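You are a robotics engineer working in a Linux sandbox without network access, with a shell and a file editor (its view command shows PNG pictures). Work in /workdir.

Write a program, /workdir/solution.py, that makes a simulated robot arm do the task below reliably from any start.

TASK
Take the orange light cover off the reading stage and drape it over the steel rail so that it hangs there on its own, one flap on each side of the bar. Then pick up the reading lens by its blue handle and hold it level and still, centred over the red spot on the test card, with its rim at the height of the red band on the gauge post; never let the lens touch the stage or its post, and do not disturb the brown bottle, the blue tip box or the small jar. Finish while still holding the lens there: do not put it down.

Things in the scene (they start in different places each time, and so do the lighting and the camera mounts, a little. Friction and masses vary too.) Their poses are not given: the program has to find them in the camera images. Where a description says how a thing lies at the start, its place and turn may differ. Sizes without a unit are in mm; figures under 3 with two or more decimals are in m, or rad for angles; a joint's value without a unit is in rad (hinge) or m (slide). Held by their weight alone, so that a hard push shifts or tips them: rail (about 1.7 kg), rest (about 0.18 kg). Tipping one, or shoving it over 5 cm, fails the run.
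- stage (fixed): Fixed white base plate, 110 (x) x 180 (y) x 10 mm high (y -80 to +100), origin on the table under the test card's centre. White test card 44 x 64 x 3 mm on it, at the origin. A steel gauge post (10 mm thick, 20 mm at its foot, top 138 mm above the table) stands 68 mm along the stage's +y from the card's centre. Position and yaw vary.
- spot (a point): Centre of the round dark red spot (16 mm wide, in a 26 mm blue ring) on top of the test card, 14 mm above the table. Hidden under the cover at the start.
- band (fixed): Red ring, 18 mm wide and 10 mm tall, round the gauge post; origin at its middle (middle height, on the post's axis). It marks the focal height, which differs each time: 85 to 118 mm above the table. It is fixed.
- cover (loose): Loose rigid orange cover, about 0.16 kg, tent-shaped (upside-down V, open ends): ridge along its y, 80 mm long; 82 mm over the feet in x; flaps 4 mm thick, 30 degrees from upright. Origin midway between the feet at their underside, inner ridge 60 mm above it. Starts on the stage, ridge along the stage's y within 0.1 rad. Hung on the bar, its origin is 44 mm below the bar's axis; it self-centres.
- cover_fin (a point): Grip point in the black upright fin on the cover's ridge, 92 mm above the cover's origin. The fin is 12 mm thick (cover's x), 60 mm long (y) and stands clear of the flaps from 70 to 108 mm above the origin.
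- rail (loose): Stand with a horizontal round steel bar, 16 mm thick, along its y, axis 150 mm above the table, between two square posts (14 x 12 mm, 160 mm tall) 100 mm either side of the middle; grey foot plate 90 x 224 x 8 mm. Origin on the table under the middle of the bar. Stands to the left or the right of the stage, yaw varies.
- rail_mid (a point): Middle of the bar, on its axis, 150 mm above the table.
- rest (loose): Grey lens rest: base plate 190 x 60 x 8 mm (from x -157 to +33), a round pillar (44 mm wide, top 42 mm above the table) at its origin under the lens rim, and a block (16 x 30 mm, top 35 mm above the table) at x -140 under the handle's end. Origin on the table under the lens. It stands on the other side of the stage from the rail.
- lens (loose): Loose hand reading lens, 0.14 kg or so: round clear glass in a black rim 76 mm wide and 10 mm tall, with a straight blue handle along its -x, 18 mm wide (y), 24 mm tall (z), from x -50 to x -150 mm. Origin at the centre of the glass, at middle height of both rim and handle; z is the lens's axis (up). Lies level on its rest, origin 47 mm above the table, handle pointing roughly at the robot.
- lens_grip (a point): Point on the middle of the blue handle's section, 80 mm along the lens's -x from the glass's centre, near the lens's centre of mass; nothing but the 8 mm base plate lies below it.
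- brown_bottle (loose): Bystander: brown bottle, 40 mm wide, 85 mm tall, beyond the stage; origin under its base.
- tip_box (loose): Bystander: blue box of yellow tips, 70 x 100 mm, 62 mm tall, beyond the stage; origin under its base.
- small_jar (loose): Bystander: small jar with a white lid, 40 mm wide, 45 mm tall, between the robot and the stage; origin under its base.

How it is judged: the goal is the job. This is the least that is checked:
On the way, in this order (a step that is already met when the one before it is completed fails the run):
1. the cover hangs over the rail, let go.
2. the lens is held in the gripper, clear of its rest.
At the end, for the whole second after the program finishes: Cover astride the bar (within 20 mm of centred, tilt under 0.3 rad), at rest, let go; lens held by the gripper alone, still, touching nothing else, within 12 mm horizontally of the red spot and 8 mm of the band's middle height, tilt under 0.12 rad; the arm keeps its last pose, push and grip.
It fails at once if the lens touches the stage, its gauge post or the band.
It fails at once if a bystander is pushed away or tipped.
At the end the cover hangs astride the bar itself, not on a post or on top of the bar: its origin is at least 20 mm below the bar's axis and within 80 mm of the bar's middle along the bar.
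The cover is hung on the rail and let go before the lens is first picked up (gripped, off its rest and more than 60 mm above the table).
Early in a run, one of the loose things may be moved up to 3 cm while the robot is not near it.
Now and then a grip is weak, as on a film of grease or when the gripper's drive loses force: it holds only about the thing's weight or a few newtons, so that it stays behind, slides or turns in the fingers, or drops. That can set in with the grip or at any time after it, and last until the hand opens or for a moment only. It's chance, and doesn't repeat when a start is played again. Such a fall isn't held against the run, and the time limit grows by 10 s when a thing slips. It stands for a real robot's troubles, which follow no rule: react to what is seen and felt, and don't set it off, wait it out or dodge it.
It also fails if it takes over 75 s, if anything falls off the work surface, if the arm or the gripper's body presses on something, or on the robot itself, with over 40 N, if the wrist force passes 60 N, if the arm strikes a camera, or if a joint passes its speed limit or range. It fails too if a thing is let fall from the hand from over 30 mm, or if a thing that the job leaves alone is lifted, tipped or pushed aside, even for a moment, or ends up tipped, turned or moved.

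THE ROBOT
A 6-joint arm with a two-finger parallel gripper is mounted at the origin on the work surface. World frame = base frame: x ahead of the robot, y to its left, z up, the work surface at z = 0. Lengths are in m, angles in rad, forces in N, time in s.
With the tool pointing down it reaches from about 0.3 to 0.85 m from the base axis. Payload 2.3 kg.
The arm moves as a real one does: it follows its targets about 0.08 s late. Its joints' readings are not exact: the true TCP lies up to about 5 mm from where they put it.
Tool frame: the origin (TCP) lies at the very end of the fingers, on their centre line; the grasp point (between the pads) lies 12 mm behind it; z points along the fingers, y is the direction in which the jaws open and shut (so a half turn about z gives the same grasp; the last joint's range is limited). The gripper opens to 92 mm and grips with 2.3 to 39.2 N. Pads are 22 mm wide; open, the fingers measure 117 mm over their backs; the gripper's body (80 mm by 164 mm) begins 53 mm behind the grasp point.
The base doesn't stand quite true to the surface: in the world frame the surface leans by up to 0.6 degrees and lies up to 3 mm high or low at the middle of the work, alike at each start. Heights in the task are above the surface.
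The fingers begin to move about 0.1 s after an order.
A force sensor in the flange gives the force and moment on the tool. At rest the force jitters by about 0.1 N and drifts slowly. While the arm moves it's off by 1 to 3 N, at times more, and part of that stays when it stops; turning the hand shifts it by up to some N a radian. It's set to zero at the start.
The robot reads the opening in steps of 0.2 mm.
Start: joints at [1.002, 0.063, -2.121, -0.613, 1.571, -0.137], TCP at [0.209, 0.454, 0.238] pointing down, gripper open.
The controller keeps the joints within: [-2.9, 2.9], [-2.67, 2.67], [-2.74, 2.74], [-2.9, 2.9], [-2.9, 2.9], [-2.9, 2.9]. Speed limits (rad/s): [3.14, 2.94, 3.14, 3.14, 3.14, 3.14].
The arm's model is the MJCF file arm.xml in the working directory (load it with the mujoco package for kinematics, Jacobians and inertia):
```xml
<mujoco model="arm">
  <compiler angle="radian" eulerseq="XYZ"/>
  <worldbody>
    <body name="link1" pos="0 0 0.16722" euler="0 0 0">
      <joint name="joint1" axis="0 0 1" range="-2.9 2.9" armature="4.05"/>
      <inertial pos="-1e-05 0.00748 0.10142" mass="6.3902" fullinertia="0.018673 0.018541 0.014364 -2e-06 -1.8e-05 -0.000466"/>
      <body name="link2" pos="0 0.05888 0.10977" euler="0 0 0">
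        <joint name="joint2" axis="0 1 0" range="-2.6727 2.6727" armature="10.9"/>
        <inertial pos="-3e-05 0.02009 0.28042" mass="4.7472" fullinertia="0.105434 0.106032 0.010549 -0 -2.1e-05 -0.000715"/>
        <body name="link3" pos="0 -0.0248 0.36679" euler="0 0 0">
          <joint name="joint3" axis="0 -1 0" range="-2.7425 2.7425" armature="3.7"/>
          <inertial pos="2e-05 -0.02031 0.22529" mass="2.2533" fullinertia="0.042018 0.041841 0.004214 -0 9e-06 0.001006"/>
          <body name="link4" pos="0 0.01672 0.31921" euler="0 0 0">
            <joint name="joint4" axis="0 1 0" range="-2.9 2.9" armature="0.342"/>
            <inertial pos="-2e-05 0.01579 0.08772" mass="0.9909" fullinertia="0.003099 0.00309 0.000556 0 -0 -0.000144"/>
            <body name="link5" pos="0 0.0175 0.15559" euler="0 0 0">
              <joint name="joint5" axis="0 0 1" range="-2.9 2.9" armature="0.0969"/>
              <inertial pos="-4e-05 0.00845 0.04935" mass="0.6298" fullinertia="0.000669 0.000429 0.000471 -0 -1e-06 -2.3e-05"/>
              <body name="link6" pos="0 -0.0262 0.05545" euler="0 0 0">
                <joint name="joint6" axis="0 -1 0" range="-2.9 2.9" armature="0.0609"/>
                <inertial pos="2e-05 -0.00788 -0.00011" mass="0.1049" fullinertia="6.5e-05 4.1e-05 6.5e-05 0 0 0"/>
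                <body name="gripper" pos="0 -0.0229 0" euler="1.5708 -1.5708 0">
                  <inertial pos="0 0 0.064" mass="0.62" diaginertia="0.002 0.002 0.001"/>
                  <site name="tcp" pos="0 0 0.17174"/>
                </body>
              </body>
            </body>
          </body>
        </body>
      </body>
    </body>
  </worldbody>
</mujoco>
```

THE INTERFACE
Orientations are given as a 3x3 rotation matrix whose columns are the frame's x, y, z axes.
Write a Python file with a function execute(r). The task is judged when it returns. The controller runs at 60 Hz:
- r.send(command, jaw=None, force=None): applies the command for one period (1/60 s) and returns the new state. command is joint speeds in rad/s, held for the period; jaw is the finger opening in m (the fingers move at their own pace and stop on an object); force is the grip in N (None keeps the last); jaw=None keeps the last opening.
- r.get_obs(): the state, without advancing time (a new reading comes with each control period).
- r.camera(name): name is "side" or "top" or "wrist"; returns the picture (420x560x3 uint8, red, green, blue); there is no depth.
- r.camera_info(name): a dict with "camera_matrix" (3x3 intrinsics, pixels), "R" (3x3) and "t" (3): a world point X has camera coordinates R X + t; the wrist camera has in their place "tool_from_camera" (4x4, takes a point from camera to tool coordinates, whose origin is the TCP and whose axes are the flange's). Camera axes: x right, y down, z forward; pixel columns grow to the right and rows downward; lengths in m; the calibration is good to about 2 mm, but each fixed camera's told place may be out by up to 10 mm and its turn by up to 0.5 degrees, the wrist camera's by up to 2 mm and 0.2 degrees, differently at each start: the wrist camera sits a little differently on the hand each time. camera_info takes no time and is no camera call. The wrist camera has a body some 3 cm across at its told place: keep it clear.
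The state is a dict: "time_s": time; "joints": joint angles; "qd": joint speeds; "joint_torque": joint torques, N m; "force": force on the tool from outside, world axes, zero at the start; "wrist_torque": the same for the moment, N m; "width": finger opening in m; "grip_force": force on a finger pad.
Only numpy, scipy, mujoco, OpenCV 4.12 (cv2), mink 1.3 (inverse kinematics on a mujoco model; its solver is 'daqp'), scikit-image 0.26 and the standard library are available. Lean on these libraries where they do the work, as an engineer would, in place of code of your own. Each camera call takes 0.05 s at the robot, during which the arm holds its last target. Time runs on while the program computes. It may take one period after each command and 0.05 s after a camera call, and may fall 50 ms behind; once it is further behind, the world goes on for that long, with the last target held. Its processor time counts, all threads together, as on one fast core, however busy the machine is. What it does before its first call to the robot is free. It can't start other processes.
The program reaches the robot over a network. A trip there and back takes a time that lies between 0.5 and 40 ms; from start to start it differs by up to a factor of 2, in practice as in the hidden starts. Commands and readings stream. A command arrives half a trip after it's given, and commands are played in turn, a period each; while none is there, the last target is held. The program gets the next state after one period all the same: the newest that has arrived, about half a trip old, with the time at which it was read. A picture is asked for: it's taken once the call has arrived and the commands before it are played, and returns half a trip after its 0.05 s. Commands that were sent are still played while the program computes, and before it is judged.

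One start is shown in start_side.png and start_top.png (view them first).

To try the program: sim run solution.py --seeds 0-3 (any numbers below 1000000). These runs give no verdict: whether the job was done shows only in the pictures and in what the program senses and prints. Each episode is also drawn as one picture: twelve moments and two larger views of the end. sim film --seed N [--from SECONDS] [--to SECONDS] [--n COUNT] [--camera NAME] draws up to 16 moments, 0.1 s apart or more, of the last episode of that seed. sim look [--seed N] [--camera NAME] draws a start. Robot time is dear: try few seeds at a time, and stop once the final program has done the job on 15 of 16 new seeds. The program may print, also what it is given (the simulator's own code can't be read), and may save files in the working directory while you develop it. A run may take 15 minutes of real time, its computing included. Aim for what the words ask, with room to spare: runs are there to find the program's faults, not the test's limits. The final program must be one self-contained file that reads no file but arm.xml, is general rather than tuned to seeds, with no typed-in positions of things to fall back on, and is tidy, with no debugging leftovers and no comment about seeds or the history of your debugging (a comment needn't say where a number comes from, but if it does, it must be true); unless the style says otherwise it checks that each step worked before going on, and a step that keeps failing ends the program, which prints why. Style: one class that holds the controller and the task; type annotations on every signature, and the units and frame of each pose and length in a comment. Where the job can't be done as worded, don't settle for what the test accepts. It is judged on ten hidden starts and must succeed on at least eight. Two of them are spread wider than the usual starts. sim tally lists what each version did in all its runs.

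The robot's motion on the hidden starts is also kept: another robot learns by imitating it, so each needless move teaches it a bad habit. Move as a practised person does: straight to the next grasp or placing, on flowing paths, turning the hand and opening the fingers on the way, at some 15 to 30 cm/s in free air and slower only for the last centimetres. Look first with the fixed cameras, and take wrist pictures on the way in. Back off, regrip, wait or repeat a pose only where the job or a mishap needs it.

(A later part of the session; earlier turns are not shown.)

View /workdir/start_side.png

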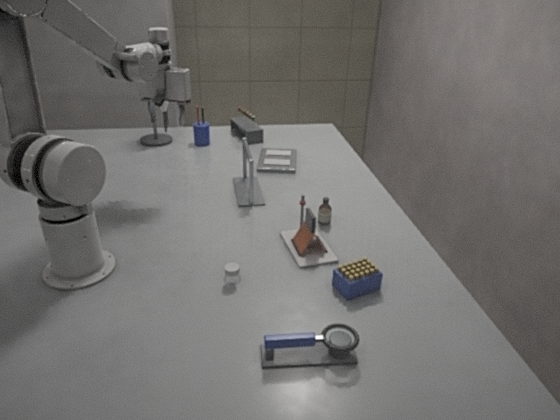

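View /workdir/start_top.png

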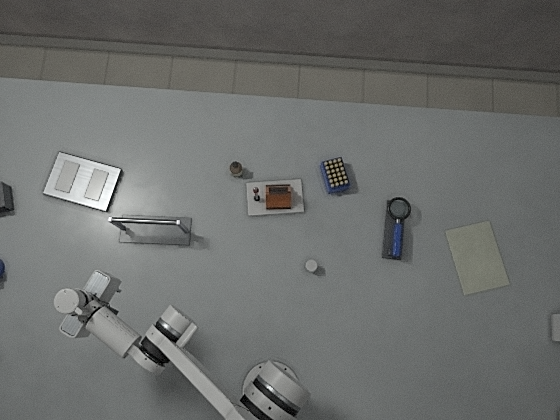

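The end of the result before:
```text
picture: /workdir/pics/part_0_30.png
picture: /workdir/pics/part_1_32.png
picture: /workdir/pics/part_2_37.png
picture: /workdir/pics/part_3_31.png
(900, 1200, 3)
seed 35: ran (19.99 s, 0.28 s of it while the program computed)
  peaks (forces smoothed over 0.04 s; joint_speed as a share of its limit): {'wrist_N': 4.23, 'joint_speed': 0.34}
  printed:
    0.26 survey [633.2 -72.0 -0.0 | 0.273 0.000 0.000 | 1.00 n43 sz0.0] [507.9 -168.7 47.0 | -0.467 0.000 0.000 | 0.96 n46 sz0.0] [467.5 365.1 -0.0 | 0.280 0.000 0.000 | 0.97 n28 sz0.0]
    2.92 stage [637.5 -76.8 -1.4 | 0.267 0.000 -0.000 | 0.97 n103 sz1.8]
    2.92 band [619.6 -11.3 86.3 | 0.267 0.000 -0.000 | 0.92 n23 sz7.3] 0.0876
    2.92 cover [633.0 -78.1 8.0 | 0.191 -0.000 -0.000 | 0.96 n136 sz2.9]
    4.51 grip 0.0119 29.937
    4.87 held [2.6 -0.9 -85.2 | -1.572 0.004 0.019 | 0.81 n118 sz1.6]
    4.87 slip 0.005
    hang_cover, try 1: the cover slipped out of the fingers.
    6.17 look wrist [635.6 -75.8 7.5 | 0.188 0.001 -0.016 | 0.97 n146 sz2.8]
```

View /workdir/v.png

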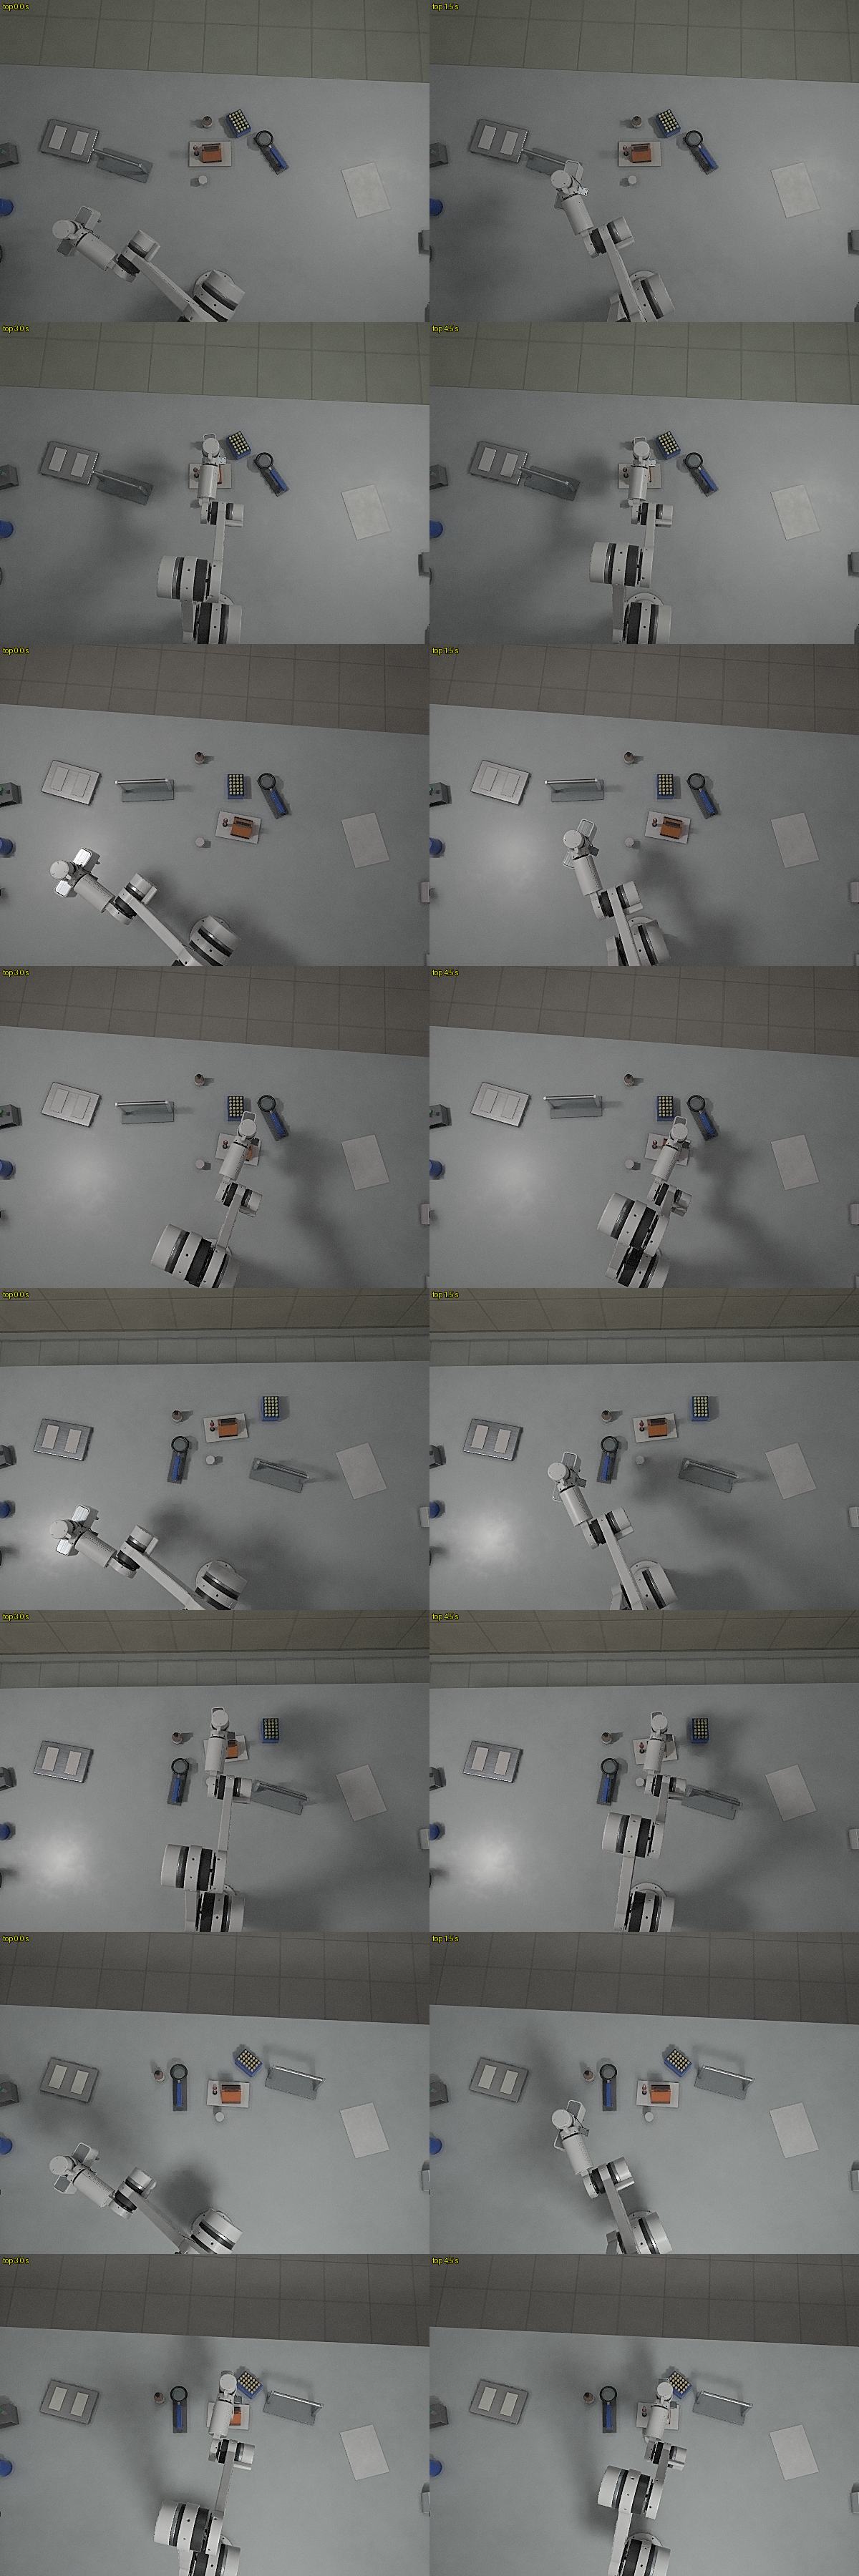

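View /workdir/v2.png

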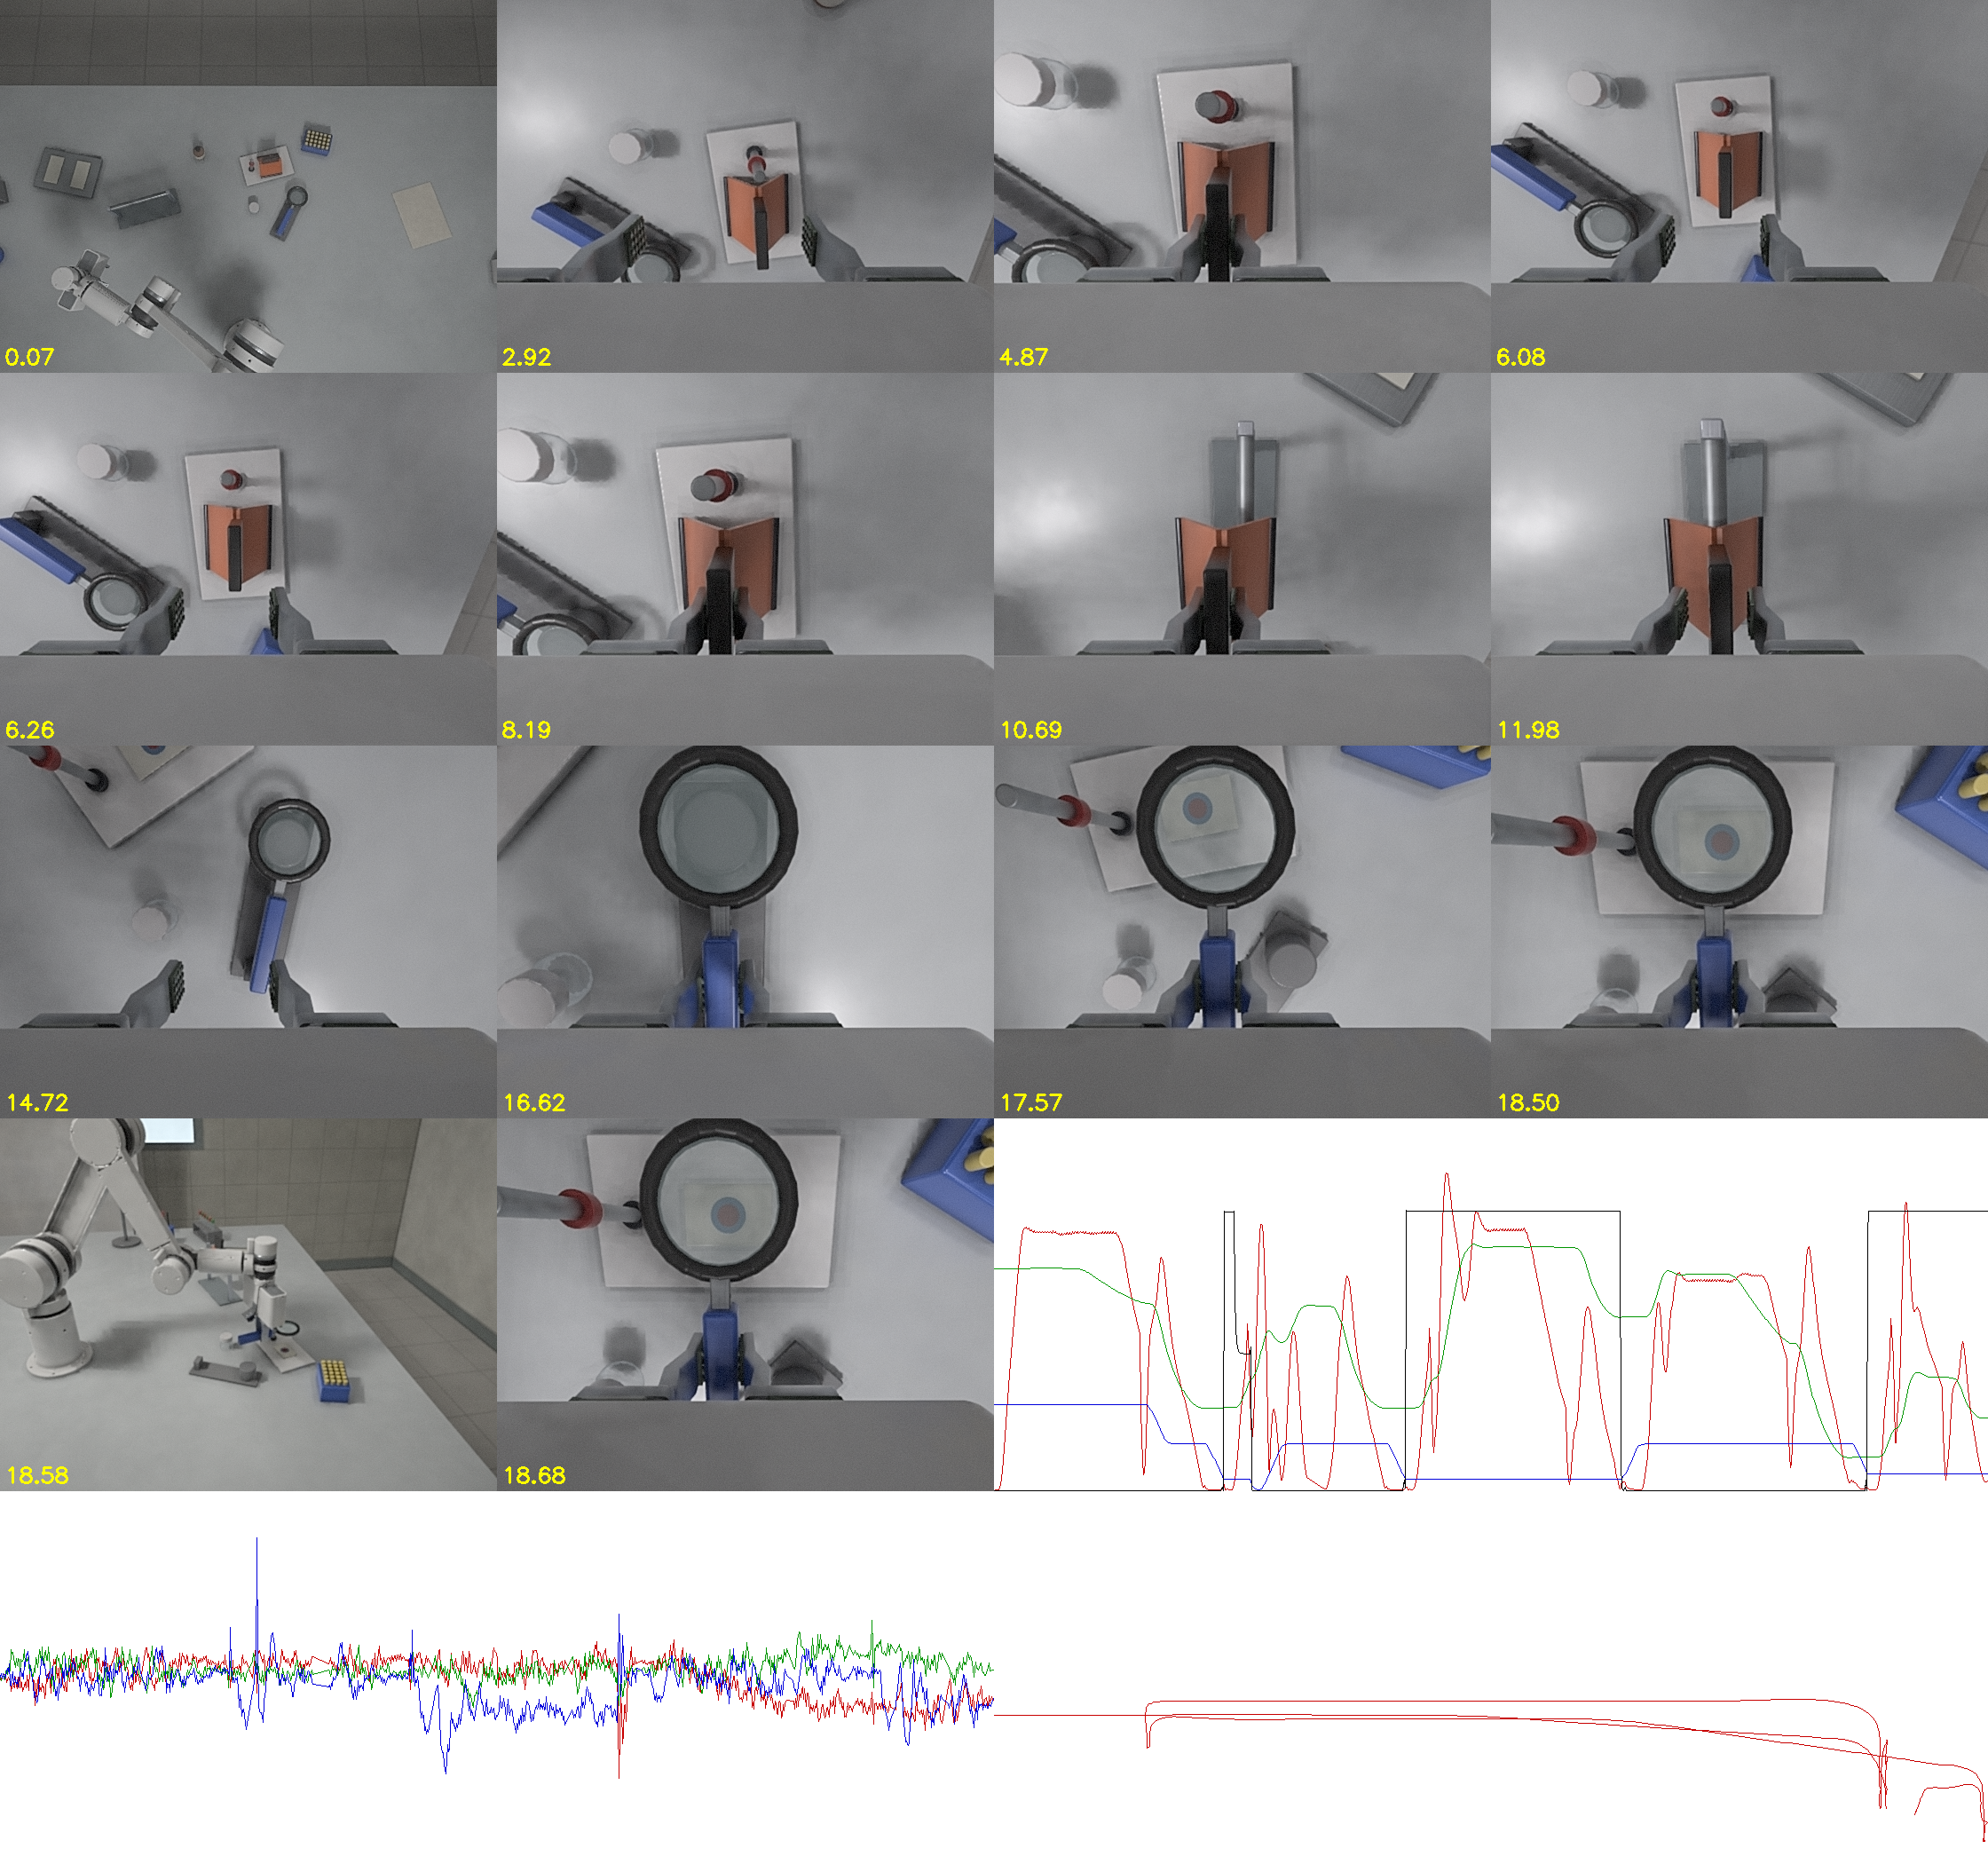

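```bash
cd /workdir; python - <<'E'
s=open('solution.py').read()
def rep(a,b):
    global s
    assert s.count(a)==1,a
    s=s.replace(a,b)
def between(a,b,new):
    global s
    i=s.index(a);j=s.index(b,i);s=s[:i]+new+s[j:]
rep("for a in np.arange(16) * np.pi / 8], 94), GREY)","for a in np.arange(16) * np.pi / 8], 94), STEEL)")
rep("(-112, 112), (0, 8)), GREY)","(-112, 112), (0, 8)), STEEL)")
rep("RAIL[-1])  # from afar the shiny bar misleads","RAIL[-1]._replace(tint=GREY))  # for seeing from afar")
rep("cv2.patchNaNs(step, 0.2), -0.5, 1.0).sum(0)","cv2.patchNaNs(step, 0.4), -0.5, 1.0).sum(0)  # hidden samples count as middling")
rep("GRIP_FORCE = 30.0  # N","GRIP_FORCE, TIGHT_FORCE = 30.0, 39.0  # N; as a rule, and when the grip is felt to fail")
rep('''        self.gripped = self.held = np.eye(4)''','''        self.slack = 0  # periods for which the grip on the load has felt weak
        self.slipping = False  # whether the load must be put back and gripped afresh
        self.hung = False  # whether the cover has been left on the bar
        self.gripped = self.held = np.eye(4)''')
rep('''        self.state = self.robot.send(speeds, jaw=self.jaw, force=GRIP_FORCE)
''','''        self.state = self.robot.send(speeds, jaw=self.jaw, force=TIGHT_FORCE if self.slack else GRIP_FORCE)
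        self.slack = self.slack + 1 if self.load and not self.grip_is_strong() else 0
''')
between("    def check_load(","    def follow(",'''    def grip_is_strong(self) -> bool:
        """Whether the pads press about as hard as they should."""
        return self.state["grip_force"] > 0.8 * GRIP_FORCE

    def give_up_grip(self, why: str) -> None:
        """Fail, marking the load as one to be put back."""
        self.slipping = True
        raise RuntimeError(f"the {self.load.name} {why}")

    def check_load(self) -> None:
        """Fail if the jaws have closed where the load was, or if the lens, which must be held on, is held weakly."""
        if self.load and self.state["width"] < self.load.width - 0.004:
            name, self.load = self.load.name, None
            raise RuntimeError(f"the {name} slipped out of the fingers")
        if self.load is LENS and self.slack > 12 and not self.slipping:
            self.give_up_grip("is held weakly")

''')
rep('''                raise RuntimeError("the hand bumped''','''                self.forces.clear()
                raise RuntimeError("the hand bumped''')
rep('''if self.load is not COVER and self.poses["cover"][2, 3] > 0.08:''','''if self.hung:''')
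rep("np.linspace(1, 0, 10), self.plan","np.linspace(1, 0, 14), self.plan")
rep("        margin = min(0.02, self.clearance(np.array([self.target, start, end]), load).min() - 0.004)\n","        room = np.maximum(self.clearance(np.array([start, end]), load) - 0.004, 0.0)  # m, at either end\n")
rep("            return not bad.any() and self.clearance(path, load).min() >= margin\n","""            margin = np.minimum(0.02, np.minimum(room[0] + 0.2 * from_start, room[1] + 0.2 * from_end))
            bad |= (self.clearance(path, load) < margin) & (from_start > 0.005) & (from_end > 0.005)
            return not bad.any()
""")
rep('''            raise RuntimeError(f"the {self.load.name} is not to be seen in the hand")''','''            self.give_up_grip("is not to be seen in the hand")''')
rep('''            raise RuntimeError(f"the {self.load.name} slides in the fingers")''','''            self.give_up_grip("slides in the fingers")''')
between("        self.jaw, steady = 0.0, 0","        offset = (",'''        self.jaw = 0.0
        self.tick()
        if thing is COVER:
            self.see_rail_from_top()  # while the jaws close
        for _ in range(45):
            if self.grip_is_strong() and self.state["width"] < thing.width + 0.003:
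                break
            self.tick()
        note("grip", self.state["width"], self.state["grip_force"])
        if abs(self.state["width"] - thing.width) > 0.003:
            raise RuntimeError(f"the jaws missed the {thing.name}")
        if not self.grip_is_strong():
            raise RuntimeError(f"the grip on the {thing.name} is weak")
''')
rep("        self.load = thing\n","        self.load, self.slipping = thing, False\n")
rep('''        self.check_firm()

    def put(''','''        self.check_firm()
        if self.slack > 6:
            self.give_up_grip("is held weakly")

    def put(''')
rep('''    def hangs(self)''','''    def see_rail_from_top(self) -> None:
        """Update the rail, which may have been moved, unless the arm hides it."""
        fit = find(self.picture("top"), RAIL_FOOT, self.poses["rail"], 0.04, 0.15)
        note("toprail", fit)
        if fit.share > 0.6:
            self.poses["rail"] = fit.pose

    def see_rail(self, view: View, turn: float) -> bool:
        """Update the rail, whose yaw is good to `turn` (rad), from a wrist picture; whether it is where expected."""
        guess = search(view, RAIL, self.poses["rail"], 0.04, turn, grain=0.001)
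        fit = refine(view, RAIL, guess, (0.002, 0.002, 0.001, 0, 0, 0.02), 2)
        note("rail", fit)
        if fit.share < 0.5 or fit.count < 50:
            return False
        shift, self.poses["rail"] = (np.linalg.inv(self.poses["rail"]) @ fit.pose)[:2, 3], fit.pose
        return bool((np.abs(shift) < (0.012, 0.02)).all())

    def hangs(self)''')
between("    def hang_cover(","    def reading_pose(",'''    def hang_cover(self) -> None:
        """Take the cover by its fin and hang it on the bar."""
        if self.load or not self.hangs():
            over_bar = raised(HUNG, 0.075)  # rail frame
            if not self.load:
                self.pick(COVER, leave=0.0)
                self.lift_towards(self.poses["rail"] @ over_bar)
            for turn in (0.0, 0.12, 0.12):  # rad; it is hung only once two looks agree on where the bar is
                self.follow(0.012)
                if self.see_rail(self.see_load(), turn):
                    break
                self.travel(self.poses["rail"] @ over_bar @ np.linalg.inv(self.held))
            else:
                raise RuntimeError("the rail is not where it was seen")
            self.put(self.poses["rail"] @ HUNG, enter=0.045)
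            sigma = (0.005, 0.005, 0.005, 0.05, 0.2, 0.05)
            fit = refine(self.picture("wrist"), COVER.shape, self.poses["cover"], sigma, 6)
            note("hung", fit._replace(pose=np.linalg.inv(self.poses["cover"]) @ fit.pose))
            self.poses["cover"] = fit.pose
            if fit.share < 0.55 or not self.hangs():
                raise RuntimeError("the cover is not seen to hang on the bar")
        self.hung = True

''')
rep('''        self.pick(LENS, leave=0.035 if self.target[2] < self.poses["cover"][2, 3] + 0.115 else 0.0)
''','''        if not self.load:
            self.pick(LENS, leave=0.0)
''')
rep("        self.travel(raised(self.poses[thing.name] @ thing.grasp, 0.1), leave=leave)","        self.travel(raised(self.poses[thing.name] @ thing.grasp, 0.1))")
rep('''def pick(self, thing: Thing, leave: float) -> None:
        """Rise `leave` (m), go to a thing,''','''def pick(self, thing: Thing) -> None:
        """Go to a thing,''')
s=s.replace(", leave=0.0)\n",")\n")
between("    def recover(","    def run(",'''    def recover(self, thing: Thing) -> None:
        """After a mishap: back off with a sound load; else put a slipping one back, open, rise and find the thing."""
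        self.brake()
        if self.load and self.slipping:
            self.put(self.poses[thing.name], enter=0.02)
        if not self.load:
            self.let_go()
        aim = self.target + self.plan.sum(0)
        height = np.clip(aim[2] + 0.04, (self.poses[thing.name] @ thing.grasp)[2, 3] + 0.1, 0.28)  # m, world z
        self.travel(pose_of((*aim[:2], height), aim[3], aim[4] if self.load else 0.0))
        self.follow()
        if not self.load:
            self.look_for(thing)

''')
rep("TRIES = 4","TRIES = 5")
open('solution.py','w').write(s)
E
cat > t.py <<'E'
from railset import *
S=load(['o0.txt','o1.txt']);rng=np.random.default_rng(0)
for sd,v,T in S:
    E=[]
    for k in range(8):
        g=T@pose_of((*rng.uniform(-.03,.03,2),0),rng.uniform(-.025,.025));t=time.process_time()
        p=search(v,RAIL,g,.04,0 if k<6 else .12,0,.001);dt=time.process_time()-t
        f=refine(v,RAIL,p,(.002,.002,.001,0,0,.02),2);e=np.linalg.inv(T)@f.pose;E.append((round(e[0,3]*1000),round(e[1,3]*1000),round(f.share,2)))
    print(sd,E,f.count,dt)
E
python t.py
for s in $(seq 50 99); do p=$(sim look --seed $s --camera top | awk '{print $2}'); cp $p d/top_$s.png; done
cat > tsurvey.py <<'E'
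from dev import *
import solution
D=pickle.load(open('d/cap0.pkl','rb'));ims=[]
def note(n,*f): print(sd,[f'{a.share:.2f}/{a.count}' for a in f],end='\n' if sd%3==0 else ' ')
solution.note=note
for sd in range(2,100):
    r=LensReader(Fake(('top',D['obs'],cv2.imread(f'd/top_{sd}.png')[...,::-1],D['obs'],D['top_info'])))
    try: r.survey()
    except RuntimeError as e: print('FAIL',sd,e);continue
    v=r.picture('top');P=r.poses
    ims.append(cv2.resize(draw(v,[(COVER.shape,P['cover']),(STAGE,P['stage']),(LENS.shape,P['lens']),(RAIL,P['rail'])],2)[230:620,160:960],None,fx=.4,fy=.4,interpolation=cv2.INTER_AREA))
tile(ims,8)
E
python tsurvey.py
```

View /workdir/v.png

```text
5 [(-1, 0, np.float64(0.8)), (-1, 0, np.float64(0.81)), (-1, 0, np.float64(0.82)), (-1, 0, np.float64(0.82)), (-1, 0, np.float64(0.84)), (-1, 0, np.float64(0.82)), (-1, 0, np.float64(0.82)), (-1, 0, np.float64(0.81))] 161 0.02323158000000003
6 [(-3, 0, np.float64(0.63)), (-3, 1, np.float64(0.56)), (-4, -1, np.float64(0.62)), (-4, -1, np.float64(0.63)), (1, 0, np.float64(0.58)), (-4, -1, np.float64(0.62)), (0, 0, np.float64(0.56)), (-1, 0, np.float64(0.55))] 131 0.02460356000000008
30 [(0, -5, np.float64(0.8)), (-1, -5, np.float64(0.79)), (0, -6, np.float64(0.81)), (-1, 0, np.float64(0.76)), (-1, -5, np.float64(0.79)), (0, -5, np.float64(0.8)), (0, -5, np.float64(0.8)), (0, -6, np.float64(0.81))] 196 0.028971639999999965
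31 [(-3, 0, np.float64(0.56)), (0, 0, np.float64(0.51)), (-1, 0, np.float64(0.5)), (-2, -1, np.float64(0.55)), (-2, -1, np.float64(0.53)), (-2, -1, np.float64(0.54)), (-6, -2, np.float64(0.63)), (5, -1, np.float64(0.6))] 89 0.027997150000000026
31 [(-2, 0, np.float64(0.73)), (-4, -1, np.float64(0.66)), (-5, -1, np.float64(0.65)), (-2, 0, np.float64(0.76)), (-3, -1, np.float64(0.67)), (-5, 0, np.float64(0.66)), (-4, -1, np.float64(0.68)), (-5, -1, np.float64(0.65))] 91 0.025683420000000012
31 [(-2, 0, np.float64(0.69)), (-4, 0, np.float64(0.65)), (-5, -1, np.float64(0.65)), (-4, -1, np.float64(0.61)), (-4, -1, np.float64(0.64)), (-3, -1, np.float64(0.63)), (-8, -1, np.float64(0.75)), (-5, -1, np.float64(0.67))] 92 0.028323140000000357
32 [(0, -1, np.float64(0.83)), (1, -1, np.float64(0.79)), (0, 0, np.float64(0.83)), (1, -1, np.float64(0.8)), (1, -1, np.float64(0.79)), (1, 9, np.float64(0.77)), (1, 0, np.float64(0.8)), (1, -1, np.float64(0.81))] 224 0.0325638399999999
33 [(-1, 7, np.float64(0.77)), (-1, 8, np.float64(0.85)), (0, 8, np.float64(0.8)), (0, 8, np.float64(0.8)), (-1, 8, np.float64(0.88)), (-1, 8, np.float64(0.84)), (0, 8, np.float64(0.81)), (-1, 8, np.float64(0.87))] 150 0.027167989999999698
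34 [(1, -4, np.float64(0.69)), (1, -5, np.float64(0.77)), (0, -4, np.float64(0.73)), (0, -1, np.float64(0.76)), (1, -5, np.float64(0.78)), (1, 0, np.float64(0.75)), (0, -4, np.float64(0.76)), (0, -5, np.float64(0.78))] 181 0.028191409999999806
35 [(0, 0, np.float64(0.67)), (-2, 0, np.float64(0.72)), (3, 0, np.float64(0.72)), (-3, 0, np.float64(0.75)), (-1, 0, np.float64(0.69)), (0, 1, np.float64(0.6)), (-3, 1, np.float64(0.71)), (-2, 0, np.float64(0.7))] 138 0.03161227000000011
36 [(0, 2, np.float64(0.57)), (-1, 0, np.float64(0.67)), (-4, 2, np.float64(0.63)), (-2, 3, np.float64(0.67)), (-1, 1, np.float64(0.6)), (-3, 0, np.float64(0.76)), (-6, 1, np.float64(0.6)), (-6, 1, np.float64(0.59))] 76 0.027741409999999966
37 [(-1, 0, np.float64(0.67)), (-2, 0, np.float64(0.8)), (-2, 0, np.float64(0.76)), (0, 0, np.float64(0.71)), (0, 0, np.float64(0.65)), (0, -1, np.float64(0.63)), (-1, 0, np.float64(0.71)), (0, 0, np.float64(0.66))] 85 0.02775762000000004
2 ['1.00/43', '0.94/46', '0.89/24'] 3 ['1.00/43', '0.94/45', '1.00/27']
4 ['0.88/38', '1.00/48', '1.00/28'] 5 ['1.00/43', '0.96/47', '1.00/45'] 6 ['0.98/43', '0.96/45', '0.95/42']
7 ['0.98/42', '0.90/43', '0.64/27'] 8 ['1.00/43', '0.92/45', '1.00/44'] 9 ['1.00/43', '0.94/46', '1.00/27']
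10 ['1.00/43', '0.91/43', '1.00/45'] 11 ['0.98/42', '0.94/45', '1.00/29'] 12 ['1.00/44', '0.98/47', '0.88/21']
13 ['1.00/44', '0.90/43', '0.96/22'] 14 ['1.00/44', '0.91/43', '0.86/24'] 15 ['1.00/43', '0.90/43', '1.00/45']
16 ['1.00/44', '0.98/48', '0.96/43'] 17 ['1.00/44', '0.96/46', '0.96/27'] 18 ['0.98/43', '0.98/46', '1.00/27']
19 ['1.00/44', '0.94/46', '1.00/28'] 20 ['0.93/40', '0.92/44', '1.00/24'] 21 ['0.98/41', '0.98/46', '0.88/38']
22 ['1.00/43', '0.98/47', '0.96/27'] 23 ['1.00/44', '0.98/46', '1.00/26'] 24 ['1.00/44', '0.88/43', '1.00/28']
25 ['0.98/43', '0.96/46', '0.93/42'] 26 ['1.00/44', '0.94/46', '0.82/36'] 27 ['0.98/42', '0.96/46', '0.93/25']
28 ['0.98/42', '0.92/46', '0.98/43'] 29 ['1.00/44', '0.94/46', '0.90/26'] 30 ['1.00/43', '0.94/44', '0.62/28']
31 ['1.00/44', '0.98/47', '0.89/24'] 32 ['1.00/44', '0.96/45', '0.86/24'] 33 ['0.98/43', '0.96/45', '0.68/30']
34 ['1.00/44', '0.90/43', '1.00/28'] 35 ['1.00/43', '0.96/46', '0.90/26'] 36 ['1.00/44', '0.89/42', '0.73/32']
37 ['1.00/43', '0.98/46', '0.72/31'] 38 ['0.98/43', '0.85/41', '0.93/41'] 39 ['1.00/44', '0.88/43', '0.78/35']
40 ['1.00/44', '0.96/46', '1.00/28'] 41 ['0.95/41', '0.92/44', '0.96/27'] 42 ['1.00/43', '0.94/48', '0.91/41']
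43 ['1.00/44', '0.96/45', '0.96/27'] 44 ['1.00/43', '0.90/43', '0.96/27'] 45 ['0.98/42', '1.00/48', '1.00/28']
46 ['1.00/44', '0.98/46', '0.93/41'] 47 ['1.00/44', '0.94/46', '0.62/28'] 48 ['1.00/44', '1.00/48', '0.93/27']
49 ['0.98/43', '0.91/43', '0.76/35'] 50 ['1.00/43', '0.94/45', '1.00/29'] 51 ['1.00/43', '0.98/48', '0.96/27']
52 ['1.00/44', '0.98/46', '0.96/26'] 53 ['1.00/44', '0.85/40', '0.96/27'] 54 ['0.86/38', '0.94/45', '0.91/39']
55 ['0.98/43', '0.96/45', '1.00/24'] 56 ['1.00/43', '0.96/46', '1.00/28'] 57 ['1.00/44', '0.96/47', '1.00/27']
58 ['0.95/42', '0.94/44', '0.53/24'] 59 ['0.95/42', '0.98/48', '1.00/27'] 60 ['1.00/43', '0.98/47', '0.74/34']
61 ['0.95/42', '0.96/46', '0.96/26'] 62 ['0.95/41', '1.00/48', '1.00/29'] 63 ['1.00/44', '0.94/45', '0.89/25']
64 ['1.00/44', '0.96/47', '0.98/44'] 65 ['1.00/44', '1.00/48', '0.67/28'] 66 ['1.00/44', '0.94/45', '1.00/44']
67 ['1.00/45', '0.98/46', '0.89/25'] 68 ['1.00/43', '0.94/44', '0.89/25'] 69 ['1.00/43', '0.94/45', '0.89/41']
70 ['0.98/42', '0.91/43', '1.00/27'] 71 ['1.00/44', '1.00/47', '0.91/41'] 72 ['1.00/43', '0.94/45', '0.89/24']
73 ['0.98/42', '0.91/43', '0.89/39'] 74 ['1.00/44', '0.98/46', '1.00/27'] 75 ['1.00/44', '0.96/46', '0.89/39']
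76 ['1.00/43', '0.96/46', '0.93/26'] 77 ['1.00/44', '0.94/44', '1.00/28'] 78 ['0.95/41', '0.96/46', '0.93/27']
79 ['1.00/43', '0.96/46', '0.96/44'] 80 ['1.00/43', '0.98/48', '0.93/42'] 81 ['0.84/36', '0.94/44', '0.76/34']
82 ['1.00/43', '1.00/48', '1.00/29'] 83 ['1.00/44', '0.98/48', '1.00/29'] 84 ['1.00/43', '0.94/46', '0.80/36']
85 ['1.00/44', '0.98/48', '1.00/44'] 86 ['0.91/39', '0.85/41', '1.00/26'] 87 ['0.96/43', '1.00/47', '1.00/45']
88 ['1.00/44', '0.96/46', '1.00/28'] 89 ['1.00/43', '0.98/47', '0.96/43'] 90 ['0.91/40', '0.96/46', '1.00/28']
91 ['0.95/42', '0.96/48', '1.00/28'] 92 ['1.00/44', '0.92/46', '0.88/23'] 93 ['1.00/44', '0.90/43', '1.00/28']
94 ['0.95/42', '1.00/48', '0.93/25'] 95 ['0.82/36', '0.94/45', '0.91/42'] 96 ['1.00/43', '0.96/46', '0.57/25']
97 ['1.00/44', '0.92/44', '1.00/27'] 98 ['1.00/44', '0.85/41', '0.80/36'] 99 ['0.95/42', '0.98/47', '0.83/24']
```

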